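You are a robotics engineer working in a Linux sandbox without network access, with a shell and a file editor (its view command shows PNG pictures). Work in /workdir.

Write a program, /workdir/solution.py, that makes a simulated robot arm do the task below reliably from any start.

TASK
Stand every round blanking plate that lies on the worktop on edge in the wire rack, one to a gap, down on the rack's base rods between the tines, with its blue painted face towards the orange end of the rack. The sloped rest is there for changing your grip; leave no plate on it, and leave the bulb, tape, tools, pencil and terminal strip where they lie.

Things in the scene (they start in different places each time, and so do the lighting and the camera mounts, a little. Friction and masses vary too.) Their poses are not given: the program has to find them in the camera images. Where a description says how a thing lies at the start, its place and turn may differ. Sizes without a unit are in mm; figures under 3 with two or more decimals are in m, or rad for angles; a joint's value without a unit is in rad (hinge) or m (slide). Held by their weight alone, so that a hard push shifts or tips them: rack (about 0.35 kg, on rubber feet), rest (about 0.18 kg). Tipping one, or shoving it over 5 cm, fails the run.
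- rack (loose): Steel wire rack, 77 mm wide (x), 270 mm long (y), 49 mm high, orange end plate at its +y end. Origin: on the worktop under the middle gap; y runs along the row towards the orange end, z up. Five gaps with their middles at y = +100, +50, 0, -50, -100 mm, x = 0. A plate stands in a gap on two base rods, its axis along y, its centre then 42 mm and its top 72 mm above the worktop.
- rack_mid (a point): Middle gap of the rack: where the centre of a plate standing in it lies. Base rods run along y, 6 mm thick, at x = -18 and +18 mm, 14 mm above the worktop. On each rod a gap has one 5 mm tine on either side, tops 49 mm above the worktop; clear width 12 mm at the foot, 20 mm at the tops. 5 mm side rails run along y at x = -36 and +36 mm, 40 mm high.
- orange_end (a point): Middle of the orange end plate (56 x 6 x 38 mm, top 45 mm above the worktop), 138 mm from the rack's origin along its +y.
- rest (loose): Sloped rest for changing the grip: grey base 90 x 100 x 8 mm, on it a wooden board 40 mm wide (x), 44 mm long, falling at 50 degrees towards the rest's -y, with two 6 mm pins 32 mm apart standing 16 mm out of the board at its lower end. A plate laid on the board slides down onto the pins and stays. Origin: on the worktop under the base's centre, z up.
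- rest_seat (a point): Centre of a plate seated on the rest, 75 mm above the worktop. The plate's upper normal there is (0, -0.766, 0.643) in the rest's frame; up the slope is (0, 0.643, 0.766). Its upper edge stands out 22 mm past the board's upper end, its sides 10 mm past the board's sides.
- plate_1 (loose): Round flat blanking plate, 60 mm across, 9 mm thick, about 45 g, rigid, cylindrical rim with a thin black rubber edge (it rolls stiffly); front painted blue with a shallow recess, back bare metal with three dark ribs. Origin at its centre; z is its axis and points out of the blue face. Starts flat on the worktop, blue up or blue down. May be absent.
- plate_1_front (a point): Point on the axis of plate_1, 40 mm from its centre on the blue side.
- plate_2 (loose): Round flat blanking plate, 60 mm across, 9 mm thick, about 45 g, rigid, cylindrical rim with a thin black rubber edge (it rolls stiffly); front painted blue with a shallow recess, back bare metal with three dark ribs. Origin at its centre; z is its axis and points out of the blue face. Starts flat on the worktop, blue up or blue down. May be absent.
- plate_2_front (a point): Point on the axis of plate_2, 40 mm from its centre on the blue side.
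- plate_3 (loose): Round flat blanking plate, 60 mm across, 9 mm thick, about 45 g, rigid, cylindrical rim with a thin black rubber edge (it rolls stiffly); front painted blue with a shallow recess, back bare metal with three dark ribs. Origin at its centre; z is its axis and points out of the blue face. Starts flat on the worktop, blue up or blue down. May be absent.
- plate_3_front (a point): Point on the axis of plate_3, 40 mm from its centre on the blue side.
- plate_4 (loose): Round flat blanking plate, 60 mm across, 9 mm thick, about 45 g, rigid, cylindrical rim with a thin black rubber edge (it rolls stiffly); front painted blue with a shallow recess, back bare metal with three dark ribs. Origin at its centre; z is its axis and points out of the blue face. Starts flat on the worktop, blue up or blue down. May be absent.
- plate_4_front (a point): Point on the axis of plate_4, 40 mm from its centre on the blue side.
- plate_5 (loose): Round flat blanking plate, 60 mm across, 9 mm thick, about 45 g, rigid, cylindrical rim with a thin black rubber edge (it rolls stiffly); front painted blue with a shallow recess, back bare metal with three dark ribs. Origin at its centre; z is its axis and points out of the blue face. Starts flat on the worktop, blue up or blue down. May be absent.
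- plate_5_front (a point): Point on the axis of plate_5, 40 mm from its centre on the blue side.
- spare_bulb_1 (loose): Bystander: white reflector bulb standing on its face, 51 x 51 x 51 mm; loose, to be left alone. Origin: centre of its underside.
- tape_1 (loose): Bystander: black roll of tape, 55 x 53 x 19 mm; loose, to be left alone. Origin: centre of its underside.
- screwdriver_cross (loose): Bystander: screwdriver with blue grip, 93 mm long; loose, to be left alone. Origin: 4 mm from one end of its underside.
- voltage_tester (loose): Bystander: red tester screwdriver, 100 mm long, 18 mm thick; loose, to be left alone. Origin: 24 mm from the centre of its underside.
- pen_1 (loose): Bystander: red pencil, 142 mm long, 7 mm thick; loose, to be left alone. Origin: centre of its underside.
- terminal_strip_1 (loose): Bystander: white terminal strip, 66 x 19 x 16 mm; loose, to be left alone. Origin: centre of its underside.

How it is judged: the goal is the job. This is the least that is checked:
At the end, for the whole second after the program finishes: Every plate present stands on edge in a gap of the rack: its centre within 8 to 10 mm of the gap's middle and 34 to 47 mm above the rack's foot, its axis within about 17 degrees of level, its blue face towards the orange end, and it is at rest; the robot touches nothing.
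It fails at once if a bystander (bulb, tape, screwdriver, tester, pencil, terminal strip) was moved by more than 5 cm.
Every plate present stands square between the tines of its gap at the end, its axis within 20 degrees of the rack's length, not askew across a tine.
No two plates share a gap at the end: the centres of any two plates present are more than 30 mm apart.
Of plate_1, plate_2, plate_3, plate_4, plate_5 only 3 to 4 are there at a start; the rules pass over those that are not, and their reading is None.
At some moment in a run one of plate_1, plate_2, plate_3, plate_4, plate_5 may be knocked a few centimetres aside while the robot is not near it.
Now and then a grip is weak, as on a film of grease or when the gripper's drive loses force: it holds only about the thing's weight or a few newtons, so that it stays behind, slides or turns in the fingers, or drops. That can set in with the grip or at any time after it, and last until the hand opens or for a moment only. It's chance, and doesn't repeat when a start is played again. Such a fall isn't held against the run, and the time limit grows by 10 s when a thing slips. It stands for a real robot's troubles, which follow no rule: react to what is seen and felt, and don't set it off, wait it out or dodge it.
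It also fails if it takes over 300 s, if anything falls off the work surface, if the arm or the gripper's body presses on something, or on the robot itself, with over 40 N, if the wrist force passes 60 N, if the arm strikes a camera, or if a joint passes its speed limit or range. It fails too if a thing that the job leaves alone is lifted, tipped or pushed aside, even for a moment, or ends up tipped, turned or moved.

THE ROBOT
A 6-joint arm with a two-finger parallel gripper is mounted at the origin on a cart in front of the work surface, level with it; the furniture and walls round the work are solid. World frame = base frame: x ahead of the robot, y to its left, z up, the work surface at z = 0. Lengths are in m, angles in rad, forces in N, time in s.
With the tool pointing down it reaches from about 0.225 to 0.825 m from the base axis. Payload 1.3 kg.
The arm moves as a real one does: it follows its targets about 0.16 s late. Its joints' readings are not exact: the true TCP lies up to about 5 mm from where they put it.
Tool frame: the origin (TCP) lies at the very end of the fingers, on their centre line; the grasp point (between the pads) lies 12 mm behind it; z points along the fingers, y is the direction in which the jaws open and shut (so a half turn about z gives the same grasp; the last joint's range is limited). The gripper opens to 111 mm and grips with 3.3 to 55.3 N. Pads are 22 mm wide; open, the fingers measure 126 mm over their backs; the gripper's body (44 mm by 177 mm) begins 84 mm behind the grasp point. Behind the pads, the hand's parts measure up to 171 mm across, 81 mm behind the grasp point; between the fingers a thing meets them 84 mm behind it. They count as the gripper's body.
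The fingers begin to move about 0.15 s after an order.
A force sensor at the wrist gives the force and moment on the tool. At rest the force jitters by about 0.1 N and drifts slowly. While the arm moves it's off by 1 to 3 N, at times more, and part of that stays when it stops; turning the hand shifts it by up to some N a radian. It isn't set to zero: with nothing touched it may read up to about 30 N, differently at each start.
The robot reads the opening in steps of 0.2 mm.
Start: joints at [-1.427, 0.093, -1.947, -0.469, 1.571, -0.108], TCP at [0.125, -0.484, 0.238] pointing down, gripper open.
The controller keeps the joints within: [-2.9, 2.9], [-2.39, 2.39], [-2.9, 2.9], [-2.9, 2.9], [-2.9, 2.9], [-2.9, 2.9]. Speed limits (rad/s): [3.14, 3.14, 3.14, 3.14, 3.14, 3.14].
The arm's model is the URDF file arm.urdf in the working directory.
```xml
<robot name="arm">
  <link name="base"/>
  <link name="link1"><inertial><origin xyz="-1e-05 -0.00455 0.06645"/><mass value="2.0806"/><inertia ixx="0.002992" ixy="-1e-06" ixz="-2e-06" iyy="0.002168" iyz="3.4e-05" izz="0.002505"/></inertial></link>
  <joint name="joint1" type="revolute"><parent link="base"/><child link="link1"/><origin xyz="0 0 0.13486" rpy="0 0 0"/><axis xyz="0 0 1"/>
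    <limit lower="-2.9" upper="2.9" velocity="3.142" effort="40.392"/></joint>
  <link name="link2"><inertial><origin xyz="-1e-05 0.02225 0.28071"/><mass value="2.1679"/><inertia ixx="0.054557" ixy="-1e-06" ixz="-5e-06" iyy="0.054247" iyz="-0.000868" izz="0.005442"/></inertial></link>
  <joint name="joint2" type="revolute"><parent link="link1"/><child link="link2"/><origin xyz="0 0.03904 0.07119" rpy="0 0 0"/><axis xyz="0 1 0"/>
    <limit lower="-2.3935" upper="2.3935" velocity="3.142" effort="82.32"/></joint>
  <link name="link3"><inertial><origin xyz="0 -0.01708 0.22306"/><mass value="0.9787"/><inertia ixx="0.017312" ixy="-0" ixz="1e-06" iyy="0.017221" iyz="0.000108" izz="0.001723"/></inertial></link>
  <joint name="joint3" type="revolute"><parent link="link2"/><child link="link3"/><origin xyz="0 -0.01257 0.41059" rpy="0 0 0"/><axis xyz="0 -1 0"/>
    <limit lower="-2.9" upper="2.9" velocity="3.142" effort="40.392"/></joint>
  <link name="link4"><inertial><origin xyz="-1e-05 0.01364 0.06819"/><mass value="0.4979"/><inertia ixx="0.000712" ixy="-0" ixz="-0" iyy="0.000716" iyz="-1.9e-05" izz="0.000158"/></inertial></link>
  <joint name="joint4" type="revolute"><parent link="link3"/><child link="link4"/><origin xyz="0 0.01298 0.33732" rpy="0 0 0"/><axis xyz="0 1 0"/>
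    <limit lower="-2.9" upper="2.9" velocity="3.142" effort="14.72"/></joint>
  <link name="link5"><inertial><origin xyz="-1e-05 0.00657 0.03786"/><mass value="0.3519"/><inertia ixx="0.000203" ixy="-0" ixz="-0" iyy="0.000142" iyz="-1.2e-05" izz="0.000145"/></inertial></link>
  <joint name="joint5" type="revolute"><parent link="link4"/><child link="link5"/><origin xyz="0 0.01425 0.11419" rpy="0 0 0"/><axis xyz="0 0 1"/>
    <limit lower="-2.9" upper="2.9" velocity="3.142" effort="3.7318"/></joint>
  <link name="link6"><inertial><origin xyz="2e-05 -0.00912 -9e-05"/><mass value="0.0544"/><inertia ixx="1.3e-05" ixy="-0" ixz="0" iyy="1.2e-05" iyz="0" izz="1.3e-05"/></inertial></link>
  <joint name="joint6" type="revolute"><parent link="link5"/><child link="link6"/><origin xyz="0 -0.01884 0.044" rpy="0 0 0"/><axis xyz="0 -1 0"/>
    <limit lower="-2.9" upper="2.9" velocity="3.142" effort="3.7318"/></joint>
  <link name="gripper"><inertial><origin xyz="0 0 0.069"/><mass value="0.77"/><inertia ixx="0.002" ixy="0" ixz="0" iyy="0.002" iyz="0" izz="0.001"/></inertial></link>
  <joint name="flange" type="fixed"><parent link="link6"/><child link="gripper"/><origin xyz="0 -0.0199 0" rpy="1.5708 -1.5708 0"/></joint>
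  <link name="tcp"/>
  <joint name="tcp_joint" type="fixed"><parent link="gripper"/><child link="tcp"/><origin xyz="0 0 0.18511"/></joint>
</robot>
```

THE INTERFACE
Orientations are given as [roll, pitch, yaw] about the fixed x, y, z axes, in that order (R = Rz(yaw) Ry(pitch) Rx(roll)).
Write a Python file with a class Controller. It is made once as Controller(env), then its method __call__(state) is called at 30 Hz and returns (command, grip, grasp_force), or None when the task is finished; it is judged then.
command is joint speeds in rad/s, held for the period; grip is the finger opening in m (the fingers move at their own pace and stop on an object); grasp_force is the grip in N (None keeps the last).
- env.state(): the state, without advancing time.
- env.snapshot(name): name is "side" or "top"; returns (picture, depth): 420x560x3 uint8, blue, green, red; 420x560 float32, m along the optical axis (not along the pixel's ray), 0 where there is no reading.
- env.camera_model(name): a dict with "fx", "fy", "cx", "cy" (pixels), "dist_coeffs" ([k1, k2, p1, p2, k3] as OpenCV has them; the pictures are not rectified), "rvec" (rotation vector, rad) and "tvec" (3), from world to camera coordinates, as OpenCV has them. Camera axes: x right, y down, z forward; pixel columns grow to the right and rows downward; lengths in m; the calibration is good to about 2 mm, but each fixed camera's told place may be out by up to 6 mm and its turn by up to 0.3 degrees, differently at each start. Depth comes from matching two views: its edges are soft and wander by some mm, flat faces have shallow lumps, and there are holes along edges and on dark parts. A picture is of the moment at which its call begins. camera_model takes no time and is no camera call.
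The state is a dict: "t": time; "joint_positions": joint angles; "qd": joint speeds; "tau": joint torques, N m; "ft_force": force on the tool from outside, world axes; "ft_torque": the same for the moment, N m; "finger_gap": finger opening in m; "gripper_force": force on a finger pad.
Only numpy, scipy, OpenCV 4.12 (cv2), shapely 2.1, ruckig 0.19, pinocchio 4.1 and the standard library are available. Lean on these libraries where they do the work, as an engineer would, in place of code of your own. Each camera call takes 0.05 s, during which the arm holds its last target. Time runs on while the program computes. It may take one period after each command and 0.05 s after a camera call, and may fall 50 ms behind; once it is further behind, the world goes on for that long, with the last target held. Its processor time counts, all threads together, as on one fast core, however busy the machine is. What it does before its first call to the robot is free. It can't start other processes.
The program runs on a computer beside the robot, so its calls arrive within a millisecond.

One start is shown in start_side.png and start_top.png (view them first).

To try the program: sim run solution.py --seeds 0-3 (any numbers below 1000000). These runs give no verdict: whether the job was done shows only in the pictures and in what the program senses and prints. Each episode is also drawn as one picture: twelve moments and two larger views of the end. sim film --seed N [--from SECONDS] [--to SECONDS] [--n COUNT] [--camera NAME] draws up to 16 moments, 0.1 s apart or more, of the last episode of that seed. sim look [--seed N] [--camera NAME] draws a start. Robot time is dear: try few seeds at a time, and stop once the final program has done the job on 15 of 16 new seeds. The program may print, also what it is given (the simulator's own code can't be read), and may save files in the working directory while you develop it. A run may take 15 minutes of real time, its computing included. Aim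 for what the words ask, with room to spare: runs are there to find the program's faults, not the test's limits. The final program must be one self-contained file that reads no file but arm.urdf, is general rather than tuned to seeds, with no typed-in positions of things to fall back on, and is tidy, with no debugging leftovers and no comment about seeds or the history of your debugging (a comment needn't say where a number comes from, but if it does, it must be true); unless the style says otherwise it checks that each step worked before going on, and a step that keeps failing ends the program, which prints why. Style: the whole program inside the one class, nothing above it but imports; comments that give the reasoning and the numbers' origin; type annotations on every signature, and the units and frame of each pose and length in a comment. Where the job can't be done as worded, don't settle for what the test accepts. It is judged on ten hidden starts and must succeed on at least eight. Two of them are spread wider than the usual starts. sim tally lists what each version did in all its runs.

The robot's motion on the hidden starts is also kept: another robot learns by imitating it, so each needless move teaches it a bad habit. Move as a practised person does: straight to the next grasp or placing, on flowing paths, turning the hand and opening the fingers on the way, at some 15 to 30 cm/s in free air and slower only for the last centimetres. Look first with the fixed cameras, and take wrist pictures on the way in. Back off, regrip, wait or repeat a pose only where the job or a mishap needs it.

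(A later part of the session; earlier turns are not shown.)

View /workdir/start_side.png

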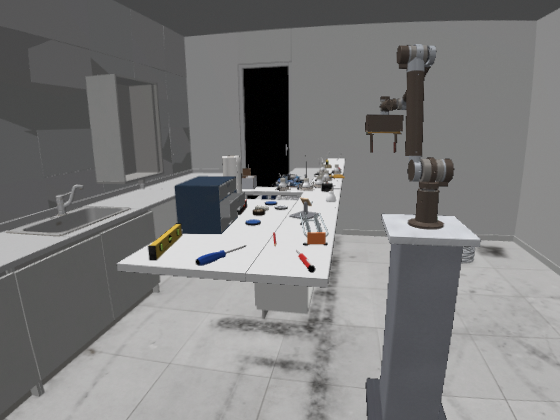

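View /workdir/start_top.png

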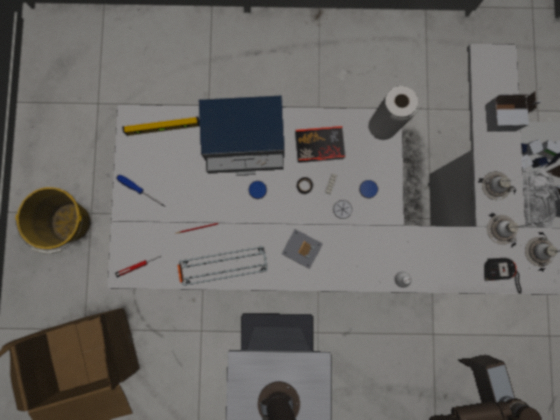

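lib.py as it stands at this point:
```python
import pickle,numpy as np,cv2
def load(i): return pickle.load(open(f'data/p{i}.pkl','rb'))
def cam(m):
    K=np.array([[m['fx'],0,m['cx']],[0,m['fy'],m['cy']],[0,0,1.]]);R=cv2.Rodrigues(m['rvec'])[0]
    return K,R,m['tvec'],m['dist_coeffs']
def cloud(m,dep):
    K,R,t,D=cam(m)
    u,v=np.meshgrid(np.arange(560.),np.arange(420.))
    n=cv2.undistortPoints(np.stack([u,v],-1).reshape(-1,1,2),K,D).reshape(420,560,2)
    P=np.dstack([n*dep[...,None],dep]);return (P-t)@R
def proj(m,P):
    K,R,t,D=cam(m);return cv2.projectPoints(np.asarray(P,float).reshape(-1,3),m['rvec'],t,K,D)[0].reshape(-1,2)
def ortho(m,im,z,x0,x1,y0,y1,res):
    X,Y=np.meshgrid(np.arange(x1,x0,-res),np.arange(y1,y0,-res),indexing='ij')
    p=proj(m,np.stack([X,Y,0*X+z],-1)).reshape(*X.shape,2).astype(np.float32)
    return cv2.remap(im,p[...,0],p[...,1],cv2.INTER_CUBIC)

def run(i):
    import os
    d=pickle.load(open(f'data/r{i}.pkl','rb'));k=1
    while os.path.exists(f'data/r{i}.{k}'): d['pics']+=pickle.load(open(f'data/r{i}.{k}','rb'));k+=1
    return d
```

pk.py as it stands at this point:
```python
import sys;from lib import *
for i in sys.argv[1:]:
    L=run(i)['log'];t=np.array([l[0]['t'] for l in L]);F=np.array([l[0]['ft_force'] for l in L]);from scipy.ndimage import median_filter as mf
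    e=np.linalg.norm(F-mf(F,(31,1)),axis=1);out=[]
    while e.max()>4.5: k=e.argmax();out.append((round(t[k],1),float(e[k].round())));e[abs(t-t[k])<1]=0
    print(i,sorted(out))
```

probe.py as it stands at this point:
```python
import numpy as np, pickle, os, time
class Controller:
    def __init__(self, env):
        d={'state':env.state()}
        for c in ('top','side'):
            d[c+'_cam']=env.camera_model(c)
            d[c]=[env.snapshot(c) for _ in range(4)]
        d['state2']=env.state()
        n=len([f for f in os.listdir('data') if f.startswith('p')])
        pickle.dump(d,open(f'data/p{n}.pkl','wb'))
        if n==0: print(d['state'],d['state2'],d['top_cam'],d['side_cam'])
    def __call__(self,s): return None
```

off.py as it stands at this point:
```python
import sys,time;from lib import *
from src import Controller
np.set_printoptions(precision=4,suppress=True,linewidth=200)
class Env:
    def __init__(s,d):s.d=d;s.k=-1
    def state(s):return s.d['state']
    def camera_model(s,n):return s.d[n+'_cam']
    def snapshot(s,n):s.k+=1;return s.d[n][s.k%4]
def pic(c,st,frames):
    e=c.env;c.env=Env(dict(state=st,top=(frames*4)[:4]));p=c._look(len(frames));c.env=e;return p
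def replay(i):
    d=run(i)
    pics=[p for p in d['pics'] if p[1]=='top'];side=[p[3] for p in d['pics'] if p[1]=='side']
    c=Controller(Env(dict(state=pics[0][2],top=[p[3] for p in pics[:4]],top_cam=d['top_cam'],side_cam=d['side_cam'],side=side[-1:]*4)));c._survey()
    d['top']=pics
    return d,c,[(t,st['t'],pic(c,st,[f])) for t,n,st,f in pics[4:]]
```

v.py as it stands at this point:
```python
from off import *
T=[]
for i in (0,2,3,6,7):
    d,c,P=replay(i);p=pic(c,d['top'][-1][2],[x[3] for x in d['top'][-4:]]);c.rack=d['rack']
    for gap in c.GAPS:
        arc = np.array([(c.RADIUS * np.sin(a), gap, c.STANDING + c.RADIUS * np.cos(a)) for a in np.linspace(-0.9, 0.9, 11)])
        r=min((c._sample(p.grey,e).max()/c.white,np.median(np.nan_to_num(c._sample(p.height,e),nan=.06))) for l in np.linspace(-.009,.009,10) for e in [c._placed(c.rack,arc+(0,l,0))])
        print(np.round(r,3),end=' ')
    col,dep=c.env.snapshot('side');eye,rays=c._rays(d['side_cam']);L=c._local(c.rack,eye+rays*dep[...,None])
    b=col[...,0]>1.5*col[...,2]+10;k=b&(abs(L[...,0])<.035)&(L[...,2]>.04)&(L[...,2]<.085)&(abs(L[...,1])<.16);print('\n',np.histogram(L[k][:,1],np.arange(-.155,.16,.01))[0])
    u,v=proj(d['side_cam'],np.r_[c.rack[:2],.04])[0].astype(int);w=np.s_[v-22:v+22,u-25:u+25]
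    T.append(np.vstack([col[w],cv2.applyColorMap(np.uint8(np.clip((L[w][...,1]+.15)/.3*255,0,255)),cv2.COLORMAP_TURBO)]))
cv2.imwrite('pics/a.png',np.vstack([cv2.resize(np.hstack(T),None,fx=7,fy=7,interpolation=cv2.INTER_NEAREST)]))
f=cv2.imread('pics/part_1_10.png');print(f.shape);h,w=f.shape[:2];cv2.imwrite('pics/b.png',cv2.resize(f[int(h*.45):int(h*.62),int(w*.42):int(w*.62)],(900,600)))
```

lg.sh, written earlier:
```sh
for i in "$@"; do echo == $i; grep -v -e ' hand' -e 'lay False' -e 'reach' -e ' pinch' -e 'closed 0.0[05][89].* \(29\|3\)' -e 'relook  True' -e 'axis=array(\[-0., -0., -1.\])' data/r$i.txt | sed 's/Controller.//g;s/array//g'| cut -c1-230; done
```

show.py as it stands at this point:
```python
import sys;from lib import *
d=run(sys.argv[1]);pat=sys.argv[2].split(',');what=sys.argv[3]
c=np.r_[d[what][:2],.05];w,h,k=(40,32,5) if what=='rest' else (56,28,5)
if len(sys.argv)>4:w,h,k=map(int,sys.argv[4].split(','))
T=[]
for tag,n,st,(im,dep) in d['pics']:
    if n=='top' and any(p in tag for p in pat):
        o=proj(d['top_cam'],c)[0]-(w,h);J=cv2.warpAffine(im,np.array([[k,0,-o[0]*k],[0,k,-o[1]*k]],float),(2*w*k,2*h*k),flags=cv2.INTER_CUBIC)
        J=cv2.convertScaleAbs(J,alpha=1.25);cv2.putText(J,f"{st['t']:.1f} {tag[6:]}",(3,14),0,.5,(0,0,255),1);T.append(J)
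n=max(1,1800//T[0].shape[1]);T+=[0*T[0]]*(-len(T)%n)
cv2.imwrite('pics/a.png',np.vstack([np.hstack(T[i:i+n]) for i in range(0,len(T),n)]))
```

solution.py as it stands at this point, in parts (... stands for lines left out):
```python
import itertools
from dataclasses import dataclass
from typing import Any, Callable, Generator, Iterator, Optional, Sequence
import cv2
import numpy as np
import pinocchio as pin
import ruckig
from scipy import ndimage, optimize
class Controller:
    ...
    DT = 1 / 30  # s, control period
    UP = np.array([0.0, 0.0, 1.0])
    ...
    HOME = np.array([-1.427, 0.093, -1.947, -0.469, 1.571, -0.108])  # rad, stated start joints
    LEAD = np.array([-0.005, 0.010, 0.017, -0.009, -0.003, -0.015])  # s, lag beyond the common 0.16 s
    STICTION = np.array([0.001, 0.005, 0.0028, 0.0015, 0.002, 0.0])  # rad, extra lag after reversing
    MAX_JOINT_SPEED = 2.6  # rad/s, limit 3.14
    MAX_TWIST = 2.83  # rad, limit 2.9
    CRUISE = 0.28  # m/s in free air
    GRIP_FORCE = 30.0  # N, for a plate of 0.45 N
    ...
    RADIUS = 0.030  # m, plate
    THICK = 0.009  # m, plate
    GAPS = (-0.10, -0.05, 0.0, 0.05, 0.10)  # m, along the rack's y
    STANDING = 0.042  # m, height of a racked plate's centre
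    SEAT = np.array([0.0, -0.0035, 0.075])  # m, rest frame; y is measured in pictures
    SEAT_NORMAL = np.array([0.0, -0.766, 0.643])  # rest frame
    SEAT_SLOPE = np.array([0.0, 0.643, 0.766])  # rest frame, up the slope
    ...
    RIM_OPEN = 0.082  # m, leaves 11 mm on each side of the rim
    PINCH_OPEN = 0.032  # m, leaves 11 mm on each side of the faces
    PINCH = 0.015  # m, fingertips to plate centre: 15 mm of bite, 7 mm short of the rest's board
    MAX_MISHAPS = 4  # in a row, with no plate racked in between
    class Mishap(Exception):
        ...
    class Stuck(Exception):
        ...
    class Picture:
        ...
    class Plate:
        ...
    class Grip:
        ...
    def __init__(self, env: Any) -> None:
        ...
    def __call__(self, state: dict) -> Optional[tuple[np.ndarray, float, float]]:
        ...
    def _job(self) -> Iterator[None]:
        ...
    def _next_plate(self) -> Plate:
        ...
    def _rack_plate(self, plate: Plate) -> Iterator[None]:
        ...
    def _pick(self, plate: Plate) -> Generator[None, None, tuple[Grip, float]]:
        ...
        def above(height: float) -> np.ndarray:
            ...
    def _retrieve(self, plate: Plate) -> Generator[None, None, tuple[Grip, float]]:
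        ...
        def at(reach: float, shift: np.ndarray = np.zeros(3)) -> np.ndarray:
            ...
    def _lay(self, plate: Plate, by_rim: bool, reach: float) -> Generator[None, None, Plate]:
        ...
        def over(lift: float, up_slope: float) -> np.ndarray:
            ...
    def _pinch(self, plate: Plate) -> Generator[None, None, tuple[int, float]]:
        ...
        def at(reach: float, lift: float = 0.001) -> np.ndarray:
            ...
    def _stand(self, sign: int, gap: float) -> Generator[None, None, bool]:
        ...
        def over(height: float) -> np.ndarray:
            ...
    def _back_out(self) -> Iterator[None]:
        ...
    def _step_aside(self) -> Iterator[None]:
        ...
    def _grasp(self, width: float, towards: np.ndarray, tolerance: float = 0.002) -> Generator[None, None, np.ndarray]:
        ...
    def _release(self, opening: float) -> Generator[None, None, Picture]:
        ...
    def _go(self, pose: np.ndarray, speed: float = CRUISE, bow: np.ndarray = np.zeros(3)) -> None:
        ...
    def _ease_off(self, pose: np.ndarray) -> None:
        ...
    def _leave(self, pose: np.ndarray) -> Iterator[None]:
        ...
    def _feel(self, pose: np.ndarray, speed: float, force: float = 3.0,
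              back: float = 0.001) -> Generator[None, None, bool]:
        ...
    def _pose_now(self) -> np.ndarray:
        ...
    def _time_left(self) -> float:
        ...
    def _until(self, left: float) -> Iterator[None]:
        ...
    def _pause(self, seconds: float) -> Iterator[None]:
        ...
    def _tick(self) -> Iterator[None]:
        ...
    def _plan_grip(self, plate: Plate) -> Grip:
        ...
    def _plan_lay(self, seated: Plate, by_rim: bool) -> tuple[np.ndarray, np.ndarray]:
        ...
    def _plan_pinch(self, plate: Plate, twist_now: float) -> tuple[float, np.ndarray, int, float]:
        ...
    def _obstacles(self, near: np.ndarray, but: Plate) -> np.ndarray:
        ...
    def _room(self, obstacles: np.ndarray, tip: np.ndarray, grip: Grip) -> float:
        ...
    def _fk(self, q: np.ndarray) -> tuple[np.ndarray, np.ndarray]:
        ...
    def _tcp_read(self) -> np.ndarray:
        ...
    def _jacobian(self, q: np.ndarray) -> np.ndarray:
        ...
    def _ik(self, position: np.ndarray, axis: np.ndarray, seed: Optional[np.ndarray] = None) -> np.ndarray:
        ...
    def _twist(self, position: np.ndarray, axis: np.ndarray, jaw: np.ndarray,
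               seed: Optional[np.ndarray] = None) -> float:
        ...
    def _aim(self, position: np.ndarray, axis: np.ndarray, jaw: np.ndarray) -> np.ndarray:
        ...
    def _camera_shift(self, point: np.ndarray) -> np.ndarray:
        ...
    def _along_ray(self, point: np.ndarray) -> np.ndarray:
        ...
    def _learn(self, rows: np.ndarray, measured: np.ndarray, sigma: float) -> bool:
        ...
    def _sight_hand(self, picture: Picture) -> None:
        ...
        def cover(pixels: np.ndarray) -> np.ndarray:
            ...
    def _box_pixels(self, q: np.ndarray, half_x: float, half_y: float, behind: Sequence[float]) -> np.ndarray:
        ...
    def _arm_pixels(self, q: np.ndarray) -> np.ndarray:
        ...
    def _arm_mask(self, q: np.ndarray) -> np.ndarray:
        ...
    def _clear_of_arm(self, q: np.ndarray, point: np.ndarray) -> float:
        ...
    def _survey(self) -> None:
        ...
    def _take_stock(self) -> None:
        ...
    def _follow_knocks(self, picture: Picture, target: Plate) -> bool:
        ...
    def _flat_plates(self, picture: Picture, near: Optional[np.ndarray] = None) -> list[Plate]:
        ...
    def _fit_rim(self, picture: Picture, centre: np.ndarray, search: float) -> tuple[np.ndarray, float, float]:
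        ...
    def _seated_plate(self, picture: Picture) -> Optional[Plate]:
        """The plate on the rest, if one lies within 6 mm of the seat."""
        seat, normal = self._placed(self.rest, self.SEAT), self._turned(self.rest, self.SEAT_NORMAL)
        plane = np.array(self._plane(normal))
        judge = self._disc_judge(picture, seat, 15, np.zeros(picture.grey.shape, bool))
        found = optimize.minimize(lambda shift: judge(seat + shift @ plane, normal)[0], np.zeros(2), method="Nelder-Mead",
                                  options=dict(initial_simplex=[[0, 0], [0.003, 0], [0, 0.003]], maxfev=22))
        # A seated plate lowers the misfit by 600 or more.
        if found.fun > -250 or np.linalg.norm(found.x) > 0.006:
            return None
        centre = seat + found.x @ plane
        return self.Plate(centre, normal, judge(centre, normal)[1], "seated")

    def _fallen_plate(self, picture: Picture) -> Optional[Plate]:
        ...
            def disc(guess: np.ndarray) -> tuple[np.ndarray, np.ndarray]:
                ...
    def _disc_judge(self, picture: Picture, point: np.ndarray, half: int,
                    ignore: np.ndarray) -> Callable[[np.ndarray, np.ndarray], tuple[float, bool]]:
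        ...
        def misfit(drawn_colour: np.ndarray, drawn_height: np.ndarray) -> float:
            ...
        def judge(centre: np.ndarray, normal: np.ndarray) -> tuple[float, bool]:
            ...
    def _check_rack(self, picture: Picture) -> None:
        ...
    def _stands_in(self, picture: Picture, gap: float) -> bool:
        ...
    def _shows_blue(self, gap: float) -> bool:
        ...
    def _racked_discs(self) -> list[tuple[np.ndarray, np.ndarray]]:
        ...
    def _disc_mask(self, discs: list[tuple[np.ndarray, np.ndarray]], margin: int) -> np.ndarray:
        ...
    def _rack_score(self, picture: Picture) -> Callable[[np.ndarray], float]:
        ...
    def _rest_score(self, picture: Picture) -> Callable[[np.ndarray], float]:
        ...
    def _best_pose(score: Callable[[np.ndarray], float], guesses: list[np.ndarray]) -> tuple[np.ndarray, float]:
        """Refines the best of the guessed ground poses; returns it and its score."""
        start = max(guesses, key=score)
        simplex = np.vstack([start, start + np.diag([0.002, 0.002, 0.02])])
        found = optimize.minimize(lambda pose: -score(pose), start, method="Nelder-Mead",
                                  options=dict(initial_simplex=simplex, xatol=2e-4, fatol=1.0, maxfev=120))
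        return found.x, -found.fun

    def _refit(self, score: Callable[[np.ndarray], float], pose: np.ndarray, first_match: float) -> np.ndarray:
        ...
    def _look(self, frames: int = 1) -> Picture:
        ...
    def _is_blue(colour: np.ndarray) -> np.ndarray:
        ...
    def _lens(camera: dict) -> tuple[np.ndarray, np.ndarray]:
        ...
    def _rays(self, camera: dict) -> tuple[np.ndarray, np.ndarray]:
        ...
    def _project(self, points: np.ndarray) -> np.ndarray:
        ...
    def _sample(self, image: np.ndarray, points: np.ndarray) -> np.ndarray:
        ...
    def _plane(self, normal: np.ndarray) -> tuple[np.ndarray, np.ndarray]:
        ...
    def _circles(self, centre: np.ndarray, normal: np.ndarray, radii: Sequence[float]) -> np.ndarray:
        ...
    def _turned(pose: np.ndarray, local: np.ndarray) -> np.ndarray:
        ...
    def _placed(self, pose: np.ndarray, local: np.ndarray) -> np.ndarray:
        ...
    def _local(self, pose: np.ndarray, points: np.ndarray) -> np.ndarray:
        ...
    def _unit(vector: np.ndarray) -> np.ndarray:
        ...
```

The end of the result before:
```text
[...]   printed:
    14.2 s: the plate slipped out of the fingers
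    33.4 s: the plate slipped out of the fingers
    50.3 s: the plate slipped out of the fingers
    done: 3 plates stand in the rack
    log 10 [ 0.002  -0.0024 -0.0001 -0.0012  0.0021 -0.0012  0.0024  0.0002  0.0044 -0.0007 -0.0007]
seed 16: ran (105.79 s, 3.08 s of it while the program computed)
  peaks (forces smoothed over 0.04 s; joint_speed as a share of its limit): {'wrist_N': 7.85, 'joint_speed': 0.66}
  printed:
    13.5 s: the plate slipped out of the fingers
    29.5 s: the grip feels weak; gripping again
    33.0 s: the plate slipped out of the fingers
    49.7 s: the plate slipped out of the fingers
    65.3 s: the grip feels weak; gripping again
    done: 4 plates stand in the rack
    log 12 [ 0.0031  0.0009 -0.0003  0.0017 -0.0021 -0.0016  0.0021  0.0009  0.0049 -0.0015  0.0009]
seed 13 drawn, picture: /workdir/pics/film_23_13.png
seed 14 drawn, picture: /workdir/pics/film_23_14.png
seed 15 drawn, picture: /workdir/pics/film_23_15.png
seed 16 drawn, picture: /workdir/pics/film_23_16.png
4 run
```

```bash
cd /workdir; sh lg.sh 10 11 12 13 | grep -v -e 'touch False' -e 'stand False' -e 'refit .-\?\ \?0.000[0-9 ] \+-\?0.000' -e 'refit .-\?\ \?0\. ' -e plates | cut -c1-150; cat > stock.py <<'E'
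import sys;from lib import *
T=[]
for i in sys.argv[1:]:
    d=run(i);P=[p for p in d['pics'] if p[1]=='top' and 'stock' in p[0]]
    c=np.r_[.6*d['rack'][:2]+.4*d['rest'][:2],.03];w,h,k=75,34,3
    for j in range(0,len(P),4):
        im=np.mean([p[3][0] for p in P[j:j+4]],0).astype(np.uint8);o=proj(d['top_cam'],c)[0]-(w,h)
        J=cv2.convertScaleAbs(cv2.warpAffine(im,np.array([[k,0,-o[0]*k],[0,k,-o[1]*k]],float),(2*w*k,2*h*k),flags=cv2.INTER_CUBIC),alpha=1.25)
        cv2.putText(J,f"r{i} {P[j][2]['t']:.1f}",(3,14),0,.5,(0,0,255),1);T.append(J)
T+=[0*T[0]]*(-len(T)%4);cv2.imwrite('pics/a.png',np.vstack([np.hstack(T[i:i+4]) for i in range(0,len(T),4)]))
E
python3 stock.py 10 11 12 13; python3 pk.py 10 11 12 13
```

View /workdir/pics/a.png

```text
== 10
0.00 rest [ 0.4339  0.0963 -0.1259] 2.4465787410736084 rack [ 0.5306  0.2923 -0.2282] 37.59345245361328
4.51 touch True True -0.0011 -0.0011
8.54 seated [0.0013 0.0036] -1386.94
13.74 DROP
14.18 MISHAP the plate slipped out of the fingers
17.24 refit [0.0026 0.0012 0.0079] 1.0 1
17.24 seated [-0.0129 -0.1268] 0.0
17.24 fallen (np.int64(162), np.int64(133)) [0.8141 0.3703 0.0302] [-0.1696  0.9845  0.0451] -744 1920
17.24 stock [] [-0.1, -0.05, 0.0, 0.05, 0.1] [Plate(centre=([ 0.5541, -0.1903,  0.0045]), normal=([0., 0., 1.]), blue_up=False, place='flat'), Plate(c
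17.24 grip Grip(axis=([-0.0077,  0.0445, -0.999 ]), jaw=([ 0.1696, -0.9845, -0.0451]), opening=0.038, by_rim=False) 0.0209
23.52 retrieve False 0.014994067771304556
29.42 seated [-0.0014  0.0045] -784.81
32.95 DROP
33.40 MISHAP the plate slipped out of the fingers
36.47 seated [ 0.0145 -0.1108] 0.0
36.47 fallen (np.int64(184), np.int64(221)) [0.5323 0.2945 0.0386] [0.2606 0.965  0.0292] -792 1980
36.47 blue 0.0 88
36.47 stock [0.0] [-0.1, -0.05, 0.05, 0.1] [Plate(centre=([ 0.5543, -0.1903,  0.0045]), normal=([0., 0., 1.]), blue_up=False, place='flat'), Plate(cen
44.76 seated [-0.0034 -0.0017] -843.76
49.88 DROP
50.34 MISHAP the plate slipped out of the fingers
53.34 refit [-0.0003  0.0039 -0.0144] 1.03 1
53.34 seated [ 0.0145 -0.1108] 0.0
53.34 fallen (np.int64(201), np.int64(225)) [0.5196 0.2421 0.0418] [0.1767 0.9841 0.018 ] -785 2760
53.34 blue -0.05 55
53.34 stock [0.0, -0.05] [-0.1, 0.05, 0.1] [Plate(centre=([ 0.6176, -0.2259,  0.0045]), normal=([0., 0., 1.]), blue_up=False, place='flat')]
62.63 seated [-0.003  -0.0051] -909.77
69.30 refit [0.0022 0.0002 0.0017] 1.12 1
71.57 seated [ 0.0082 -0.1129] 0.0
71.57 stock [0.0, -0.05, -0.1] [0.05, 0.1] []
== 11
0.00 rest [ 0.532   0.1005 -0.5419] 4.183202743530273 rack [ 0.5317  0.3167 -0.12  ] 40.4810791015625
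3.87 touch True True -0.0012 -0.0014
8.43 seated [-0.0005 -0.0005] -1289.53
13.63 DROP
14.15 MISHAP the plate slipped out of the fingers
17.38 seated [ 0.0399 -0.1035] 0.0
17.38 fallen (np.int64(162), np.int64(219)) [0.5371 0.365  0.0411] [0.1446 0.9888 0.038 ] -869 1860
17.38 blue 0.05 132
17.38 stock [0.05] [-0.1, -0.05, 0.0, 0.1] [Plate(centre=([ 0.4045, -0.3268,  0.0045]), normal=([0., 0., 1.]), blue_up=False, place='flat'), Plate(cen
25.94 seated [-0.0005  0.0008] -1343.1
31.11 DROP
31.57 MISHAP the plate slipped out of the fingers
34.14 seated [ 0.045 -0.09 ] 0.0
34.14 fallen (np.int64(190), np.int64(222)) [0.5272 0.2804 0.0339] [0.7703 0.6331 0.0767] -645 2160
34.14 stock [0.05] [-0.1, 0.0, 0.1] [Plate(centre=([ 0.4044, -0.3268,  0.0045]), normal=([0., 0., 1.]), blue_up=False, place='flat'), Plate(centre=([ 
34.14 grip Grip(axis=([ 0.0593,  0.0487, -0.9971]), jaw=([0.7703, 0.6331, 0.0767]), opening=0.038, by_rim=False) 0.0013
39.42 retrieve False 0.01497028425911451
44.26 seated [-0.0002  0.0034] -821.44
48.02 DROP
48.16 DROP
48.51 MISHAP the plate slipped out of the fingers
51.84 refit [ 0.0017  0.0004 -0.0116] 0.95 1
51.84 seated [ 0.0534 -0.0765] 0.0
51.84 fallen (np.int64(145), np.int64(216)) [0.5467 0.4172 0.0454] [0.1376 0.9899 0.0348] -975 2460
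51.84 blue 0.1 159
51.84 stock [0.05, 0.1] [-0.1, -0.05, 0.0] [Plate(centre=([ 0.4047, -0.3268,  0.0045]), normal=([0., 0., 1.]), blue_up=False, place='flat'), Plate(cen
61.47 seated [0.0006 0.0016] -1279.38
78.02 seated [ 0.0007 -0.0004] -937.06
87.02 seated [ 0.0399 -0.1035] 0.0
87.02 stock [0.05, 0.1, -0.05, -0.1] [0.0] []
== 12
0.00 rest [0.4244 0.0937 0.3946] 4.456683158874512 rack [ 0.5524  0.2854 -0.0779] 50.062564849853516
4.29 touch True True -0.001 -0.0009
8.32 seated [ 0.0004 -0.0007] -1255.68
13.03 DROP
13.46 MISHAP the plate slipped out of the fingers
16.19 seated [ 0.055  -0.1433] 0.0
16.19 fallen (np.int64(183), np.int64(211)) [0.5508 0.2962 0.0524] [0.0043 0.0031 1.    ] -1575 1440
16.19 stock [] [-0.1, -0.05, 0.05, 0.1] [Plate(centre=([ 0.4766, -0.2296,  0.0045]), normal=([0., 0., 1.]), blue_up=False, place='flat'), Plate(centre
16.19 grip Grip(axis=([-0.0043, -0.0031, -1.    ]), jaw=([ 0.9737,  0.2279, -0.0049]), opening=0.082, by_rim=True) 0.0092
21.25 retrieve False -0.007489619878993146
26.15 seated [ 0.0003 -0.0009] -602.01
29.52 WEAK
32.47 DROP
32.63 DROP
32.95 MISHAP the plate slipped out of the fingers
36.22 refit [-0.0001 -0.      0.0004] 0.99 1
36.22 seated [ 0.055  -0.1433] 0.0
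36.22 fallen (np.int64(170), np.int64(209)) [0.5576 0.3364 0.0427] [0.1057 0.9938 0.0333] -907 1800
36.22 blue 0.05 126
36.22 stock [0.05] [-0.1, -0.05, 0.0, 0.1] [Plate(centre=([ 0.4766, -0.2295,  0.0045]), normal=([0., 0., 1.]), blue_up=False, place='flat'), Plate(cen
44.35 seated [ 0.0006 -0.0013] -1289.8
49.22 DROP
49.68 MISHAP the plate slipped out of the fingers
52.85 seated [ 0.055  -0.1433] 0.0
52.85 fallen (np.int64(194), np.int64(211)) [0.5515 0.2613 0.0421] [-0.0055 -0.8856  0.4645] -1315 2100
52.85 stock [0.05] [-0.1, 0.1] [Plate(centre=([ 0.4765, -0.2297,  0.0045]), normal=([0., 0., 1.]), blue_up=False, place='flat'), Plate(centre=([ 0.603
52.85 grip Grip(axis=([-0.0029, -0.4645, -0.8856]), jaw=([ 0.0055,  0.8856, -0.4645]), opening=0.026, by_rim=False) 0.0069
58.06 retrieve False 0.014964326396822198
63.49 seated [0.    0.003] -1216.37
65.26 WEAK
78.26 refit [-0.0004 -0.0011  0.0019] 1.03 1
78.79 seated [ 0.0007 -0.001 ] -1192.16
94.78 seated [ 0.0004 -0.0013] -580.56
101.64 refit [ 0.001  -0.0012 -0.0052] 0.91 1
104.04 seated [ 0.0268 -0.1442] 0.0
104.04 stock [0.05, 0.1, -0.05, -0.1] [0.0] []
== 13
0.00 rest [ 0.5576 -0.0047 -0.2088] 5.809289932250977 rack [0.453  0.1998 0.1832] 54.91188049316406
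4.41 touch True True -0.0015 -0.0019
5.16 WEAK
9.49 seated [ 0.0006 -0.0008] -1284.6
14.26 DROP
14.69 MISHAP the plate slipped out of the fingers
16.96 seated [ 0.0145 -0.1108] 0.0
16.96 fallen (np.int64(231), np.int64(240)) [0.4923 0.1501 0.034 ] [0.9813 0.1731 0.0842] -527 2760
16.96 stock [] [-0.1, -0.05, 0.0, 0.05, 0.1] [Plate(centre=([ 0.4459, -0.2775,  0.0045]), normal=([0., 0., 1.]), blue_up=False, place='flat'), Plate(c
16.96 grip Grip(axis=([ 0.1306, -0.277 , -0.9519]), jaw=([0.9813, 0.1731, 0.0842]), opening=0.038, by_rim=False) 0.0024
22.18 retrieve False 0.014972755190203307
27.28 seated [0.0005 0.0027] -1015.1
29.08 WEAK
32.03 DROP
32.50 MISHAP the plate slipped out of the fingers
34.77 refit [0.0017 0.0008 0.0058] 0.93 1
34.77 seated [ 0.0145 -0.1108] 0.0
34.77 fallen (np.int64(201), np.int64(254)) [0.4504 0.2389 0.0379] [-0.5676 -0.7847  0.2492] -1174 2220
34.77 stock [] [-0.1, -0.05, 0.0, 0.1] [Plate(centre=([ 0.4457, -0.2776,  0.0045]), normal=([0., 0., 1.]), blue_up=False, place='flat'), Plate(centre=
34.77 grip Grip(axis=([-0.1461, -0.2019, -0.9684]), jaw=([ 0.5676,  0.7847, -0.2492]), opening=0.026, by_rim=False) 0.0036
39.73 retrieve False 0.014980204651660053
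44.89 seated [0.0002 0.0007] -787.38
50.52 DROP
50.69 DROP
51.01 MISHAP the plate slipped out of the fingers
53.81 refit [-0.0034 -0.0015  0.0041] 0.96 1
53.81 seated [-0.0238 -0.1204] 0.0
53.81 fallen (np.int64(180), np.int64(260)) [0.4321 0.303  0.043 ] [ 0.1973 -0.9671  0.1609] -1257 2280
53.81 blue 0.1 112
53.81 stock [0.1] [-0.1, -0.05, 0.0, 0.05] [Plate(centre=([ 0.446 , -0.2775,  0.0045]), normal=([0., 0., 1.]), blue_up=False, place='flat'), Plate(cen
61.96 seated [ 0.001  -0.0012] -1247.59
77.88 seated [ 0.0003 -0.0009] -1146.08
81.81 WEAK
95.14 seated [-0.001 -0.001] -691.65
103.88 refit [-0.0003  0.      0.0083] 1.0 1
103.88 seated [ 0.0072 -0.1102] 0.0
103.88 stock [0.1, 0.0, -0.05, -0.1] [0.05] []
10 [(np.float64(4.6), 19.0), (np.float64(29.7), 5.0)]
11 [(np.float64(3.9), 15.0)]
12 [(np.float64(4.3), 12.0), (np.float64(63.8), 6.0)]
13 [(np.float64(4.4), 17.0), (np.float64(27.6), 5.0)]
grep: warning: stray \ before white space
grep: warning: stray \ before white space
```

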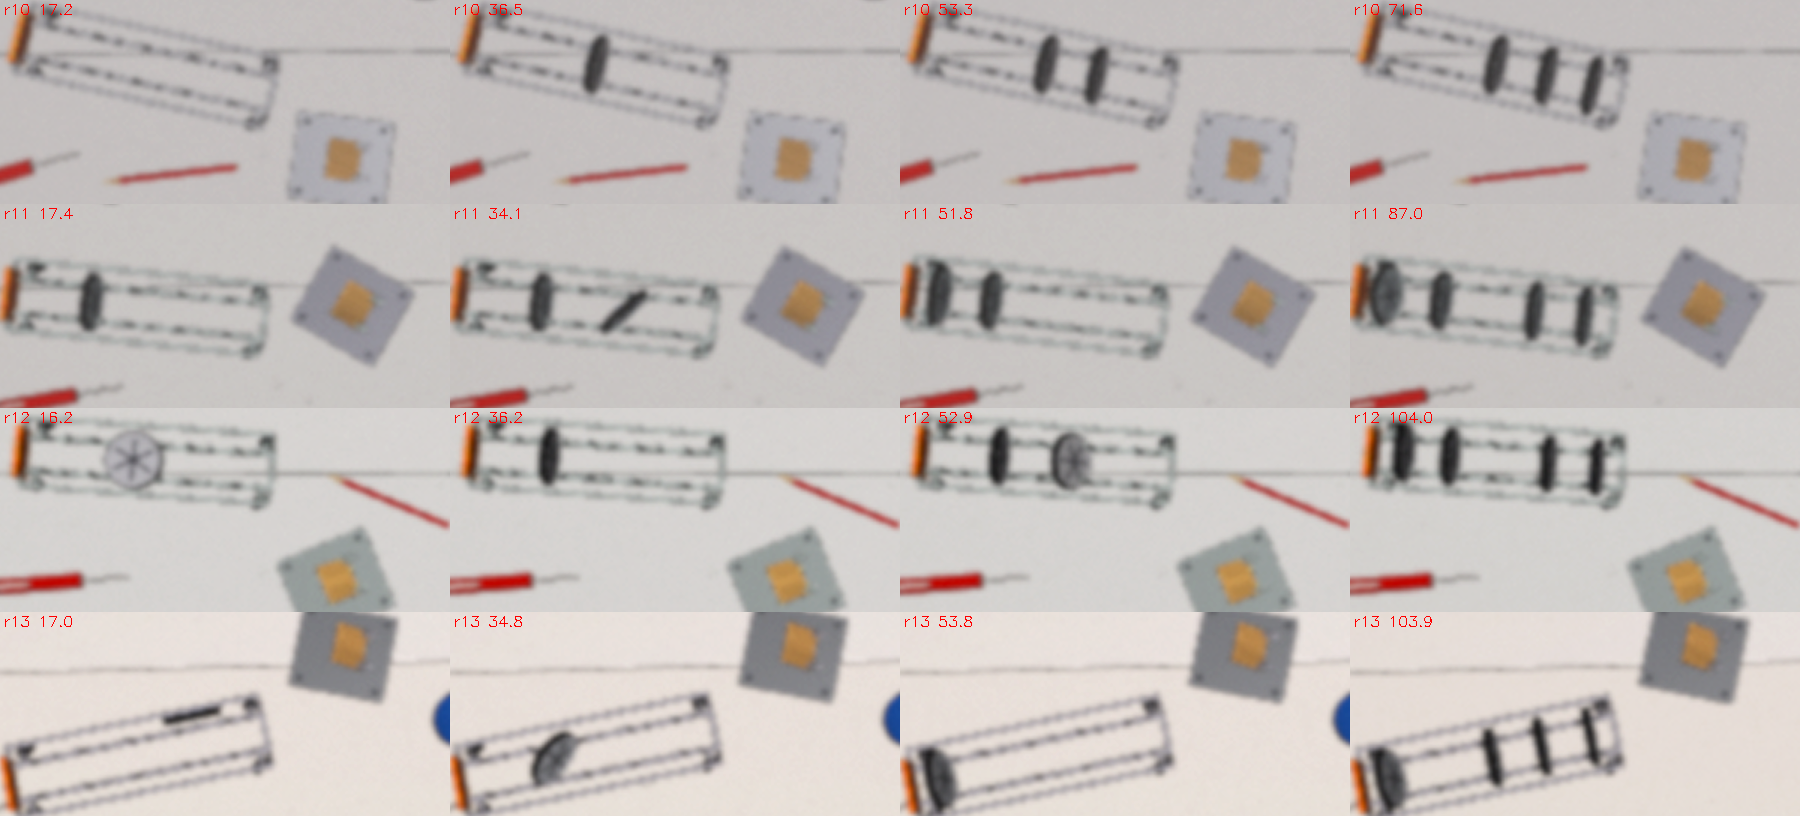

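```bash
cd /workdir; cat > probe.py <<'E'
import pickle
class Controller:
    def __init__(self, env):
        d={'state':env.state(),'top_cam':env.camera_model('top'),'top':[env.snapshot('top') for _ in range(4)]}
        pickle.dump(d,open('data/p%d.pkl'%(1000+int(abs(d['top_cam']['tvec'][2])*1e7)%100000),'wb'))
    def __call__(self,s): return None
E
sim run probe.py --seeds 100-123 | tail -1; cat > v.py <<'E'
from off import *
import glob
from scipy.optimize import minimize
C=[]
for f in sorted(glob.glob('data/p*.pkl')):
    c=Controller(Env(pickle.load(open(f,'rb'))));c._survey();C.append(c)
for i in (7,10,11,12,13): C.append(replay(i)[1])
G=[];T=[]
for c in C:
    p=c._look(4);m=[]
    for pl in c.plates:
        _,r,s=c._fit_rim(p,pl.centre,.005);g=np.log(c._sample(p.grey,c._circles(pl.centre,c.UP,np.arange(.025,.04,.001)))+20).mean(1);R=np.arange(.025,.04,.001)
        w=lambda a:np.exp(-((R-a)/.002)**2);ring=g@w(.035)/w(.035).sum()-g@w(.029)/w(.029).sum()
        h=np.nanmedian(c._sample(p.height,c._circles(pl.centre,c.UP,(.006,.012,.018,.022))))
        m.append(f"{'B' if pl.blue_up else 'm'}{r*1e3:.1f}/{s:.2f}/{ring:.2f}/{h*1e3:.0f}")
    print(c.rest.round(2),round(c.rest_match,1),c.rack.round(2),round(c.rack_match),*m)
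    if c.rest_match>4:
        warm=p.colour[...,2]-p.colour[...,0];S=lambda im,L:c._sample(im,c._placed(c.rest,np.array(L)))
        B=lambda x,a,n:c.SEAT+(x,0,0)+a*c.SEAT_SLOPE+n*c.SEAT_NORMAL
        e=np.arange(-.008,.008,.0002);E=lambda F:e[np.argmax([F(t) for t in e])]*1e3
        G.append([E(lambda t:np.mean(S(warm,[B(s*(.018+t),a,-.006) for a in(-.02,-.01,0)])-S(warm,[B(s*(.022+t),a,-.006) for a in(-.02,-.01,0)]))) for s in(-1,1)]
          +[E(lambda t:np.mean(S(warm,[(x,.008+t,.074) for x in(-.01,0,.01)])-S(warm,[(x,.012+t,.074) for x in(-.01,0,.01)]))),
            E(lambda t:np.mean(S(warm,[(x,-.020+t,.045) for x in(-.005,0,.005)])-S(warm,[(x,-.024+t,.045) for x in(-.005,0,.005)])))]
          +list(minimize(lambda v:S(p.grey,[(a*v[0]/1e3,b*v[1]/1e3,.008) for a in(-1,1) for b in(-1,1)]).mean(),[36,41],method='Nelder-Mead').x))
    T.append(cv2.resize(np.uint8(p.colour[100:310,110:440]),(360,229)))
print(np.mean(G,0),np.std(G,0))
T=T[:35];cv2.imwrite('pics/a.png',np.vstack([np.hstack(T[i:i+5]) for i in range(0,35,5)]))
E
python3 v.py
```

View /workdir/pics/a.png

```text
24 run
[0.48 0.13 0.39] 6.2 [ 0.48  0.34 -0.25] 58 m32.6/0.86/0.08/8 B29.7/1.00/0.34/9 B30.1/0.92/0.36/7
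[0.53 0.1  0.14] 4.5 [0.41 0.22 0.04] 57 m32.0/0.89/0.16/8 B29.3/1.00/0.33/9 B29.8/0.94/0.35/9 B29.6/0.94/0.33/8
[0.57 0.07 0.54] 4.2 [0.46 0.26 0.11] 45 B29.9/1.00/0.38/7 B29.3/0.92/0.35/7 B29.7/0.97/0.40/7
[ 0.54 -0.03  0.04] 4.8 [ 0.48  0.33 -0.14] 54 m32.2/0.94/0.17/9 m31.8/0.94/0.15/8 B29.5/0.89/0.37/9
[0.43 0.06 0.18] 5.8 [0.58 0.2  0.22] 57 B29.7/0.97/0.33/9 B30.1/0.92/0.37/7 B29.5/0.97/0.35/9 m31.5/0.94/0.19/9
[0.56 0.08 0.44] 5.3 [ 0.42  0.24 -0.1 ] 48 m32.0/1.00/0.14/7 B29.5/1.00/0.30/6 B29.7/0.97/0.30/8 B30.0/1.00/0.32/10
[ 0.41 -0.11 -0.32] 3.0 [ 0.58  0.2  -0.  ] 50 B29.7/0.97/0.39/8 m31.2/0.94/0.14/8 m31.6/0.94/0.16/8 B29.3/0.92/0.36/8
[ 0.59 -0.06 -0.28] 5.6 [ 0.54  0.23 -0.21] 52 B29.6/1.00/0.37/7 B29.6/0.97/0.40/10 m31.7/0.92/0.17/8
[ 0.57 -0.12 -0.58] 5.8 [ 0.5   0.34 -0.07] 49 B29.3/0.97/0.36/6 m31.5/0.97/0.16/9 B29.4/0.97/0.38/10 B29.2/0.89/0.35/11
[0.55 0.08 0.33] 3.5 [ 0.47  0.34 -0.06] 40 B29.3/0.92/0.30/9 m32.1/0.92/0.12/6 m32.2/0.94/0.13/7 B29.9/0.94/0.34/9
[0.56 0.13 0.72] 5.4 [ 0.46  0.18 -0.  ] 48 B29.6/1.00/0.36/8 B30.1/0.92/0.36/9 B29.7/1.00/0.37/10 m32.3/0.94/0.14/7
[ 0.48 -0.05 -0.27] 2.3 [0.46 0.27 0.07] 46 m32.4/0.92/0.10/7 B29.8/0.94/0.37/8 B30.1/1.00/0.39/8 m32.2/0.92/0.11/11
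[0.59 0.05 0.41] 4.0 [0.57 0.33 0.18] 47 B29.3/1.00/0.34/10 B29.7/0.94/0.33/7 m32.4/1.00/0.12/8
[ 0.52  0.01 -0.07] 3.9 [ 0.47  0.31 -0.21] 48 m32.3/0.97/0.11/6 B29.5/1.00/0.34/7 m32.9/0.89/0.12/7 B29.6/0.94/0.34/7
[ 0.56 -0.11 -0.23] 5.2 [ 0.51  0.21 -0.07] 46 m32.0/1.00/0.11/7 B29.4/0.92/0.38/9 B29.8/0.97/0.40/9 B29.6/0.97/0.37/6
[ 0.48 -0.05 -0.62] 2.3 [0.57 0.15 0.05] 41 B29.7/0.92/0.33/5 m32.2/0.86/0.11/7 m32.5/0.97/0.12/10 B29.6/1.00/0.34/8
[ 0.43 -0.07 -0.05] 4.2 [0.47 0.3  0.16] 41 m32.4/0.97/0.13/9 m32.4/0.89/0.12/7 B29.4/0.92/0.38/8 B29.7/0.94/0.39/7
[0.41 0.12 0.58] 3.0 [0.61 0.15 0.1 ] 41 B30.0/1.00/0.38/7 m32.0/0.97/0.14/7 B29.9/1.00/0.37/8
[0.56 0.11 0.47] 4.1 [ 0.51  0.31 -0.13] 52 m32.0/0.97/0.15/9 B29.7/1.00/0.36/9 B30.1/1.00/0.37/9
[ 0.51  0.02 -0.09] 5.5 [ 0.57  0.23 -0.18] 61 B29.5/1.00/0.36/9 B29.7/0.94/0.37/9 m32.0/0.89/0.12/7 m31.9/0.94/0.12/8
[ 0.54  0.13 -0.11] 5.9 [ 0.45  0.34 -0.15] 56 B29.9/0.97/0.38/9 B29.7/0.92/0.39/11 B29.6/0.94/0.38/6
[0.55 0.11 0.07] 3.2 [ 0.47  0.33 -0.11] 48 m31.8/1.00/0.14/7 B29.7/0.97/0.36/9 B29.7/0.94/0.35/9
[ 0.47 -0.06 -0.74] 4.0 [ 0.57  0.2  -0.15] 46 m32.3/1.00/0.10/9 m32.2/0.92/0.10/7 B30.1/0.94/0.30/10
[0.62 0.03 0.07] 5.5 [ 0.52  0.29 -0.02] 50 B29.3/1.00/0.37/8 m31.4/0.94/0.15/10 m31.8/1.00/0.16/9
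[ 0.47 -0.08  0.01] 4.2 [0.48 0.2  0.05] 43 m32.3/0.97/0.15/8 B29.6/0.94/0.37/6 B29.9/0.97/0.39/8 B29.6/1.00/0.36/7
[ 0.49 -0.12 -0.34] 3.0 [ 0.45  0.16 -0.09] 40 m32.5/1.00/0.13/10 B29.8/1.00/0.39/8 B29.8/0.97/0.39/8 m32.3/0.94/0.13/8
[ 0.59 -0.12 -0.85] 3.7 [ 0.47  0.14 -0.18] 40 m32.4/0.94/0.12/8 m32.3/0.94/0.11/8 B29.2/1.00/0.35/6
[ 0.54 -0.05  0.52] 4.5 [ 0.51  0.26 -0.23] 44 B30.0/1.00/0.31/9 B29.7/0.97/0.31/7 B30.0/1.00/0.32/10 m32.0/0.97/0.14/6
[ 0.41 -0.07 -0.43] 5.7 [0.44 0.15 0.04] 46 m32.5/0.97/0.11/10 B29.8/1.00/0.29/7 B30.0/0.97/0.30/9 B29.9/1.00/0.31/6
[ 0.45 -0.1   0.18] 3.6 [0.51 0.37 0.22] 45 m32.1/1.00/0.13/8 B29.3/1.00/0.33/7 m31.6/0.97/0.12/6
[0.42 0.01 0.03] 5.8 [0.61 0.24 0.08] 44 B29.5/1.00/0.35/7 B29.9/1.00/0.38/9 B29.5/1.00/0.35/9 m31.7/0.92/0.17/6
[ 0.57  0.12 -0.1 ] 4.6 [ 0.48  0.18 -0.24] 41 m31.9/0.97/0.16/8 B29.6/0.97/0.33/9 B29.6/1.00/0.35/4
[ 0.5  -0.09 -0.82] 6.1 [ 0.6   0.17 -0.24] 49 B29.8/1.00/0.36/6 B29.8/0.89/0.37/8 B29.8/0.92/0.35/7
[ 0.43  0.1  -0.13] 2.4 [ 0.53  0.29 -0.23] 38 B29.7/0.97/0.31/8 m31.6/1.00/0.14/8 m31.6/1.00/0.15/9
[ 0.53  0.1  -0.54] 4.2 [ 0.53  0.32 -0.12] 40 m32.3/0.92/0.12/8 B29.9/1.00/0.33/10 B30.1/0.97/0.33/10 B29.9/0.94/0.32/8
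[0.42 0.09 0.39] 4.5 [ 0.55  0.29 -0.08] 50 B29.4/1.00/0.32/9 m31.4/1.00/0.16/9 B29.6/0.89/0.33/8 B29.8/0.94/0.34/10
[ 0.56 -0.   -0.21] 5.8 [0.45 0.2  0.18] 55 m31.8/0.86/0.18/8 B29.3/0.92/0.35/8 B29.6/0.94/0.36/8 B30.1/1.00/0.37/9
[-0.8     0.12   -0.664   0.544  35.8901 40.0315] [0.6093 0.4899 0.7833 0.4614 0.4199 0.4488]
```

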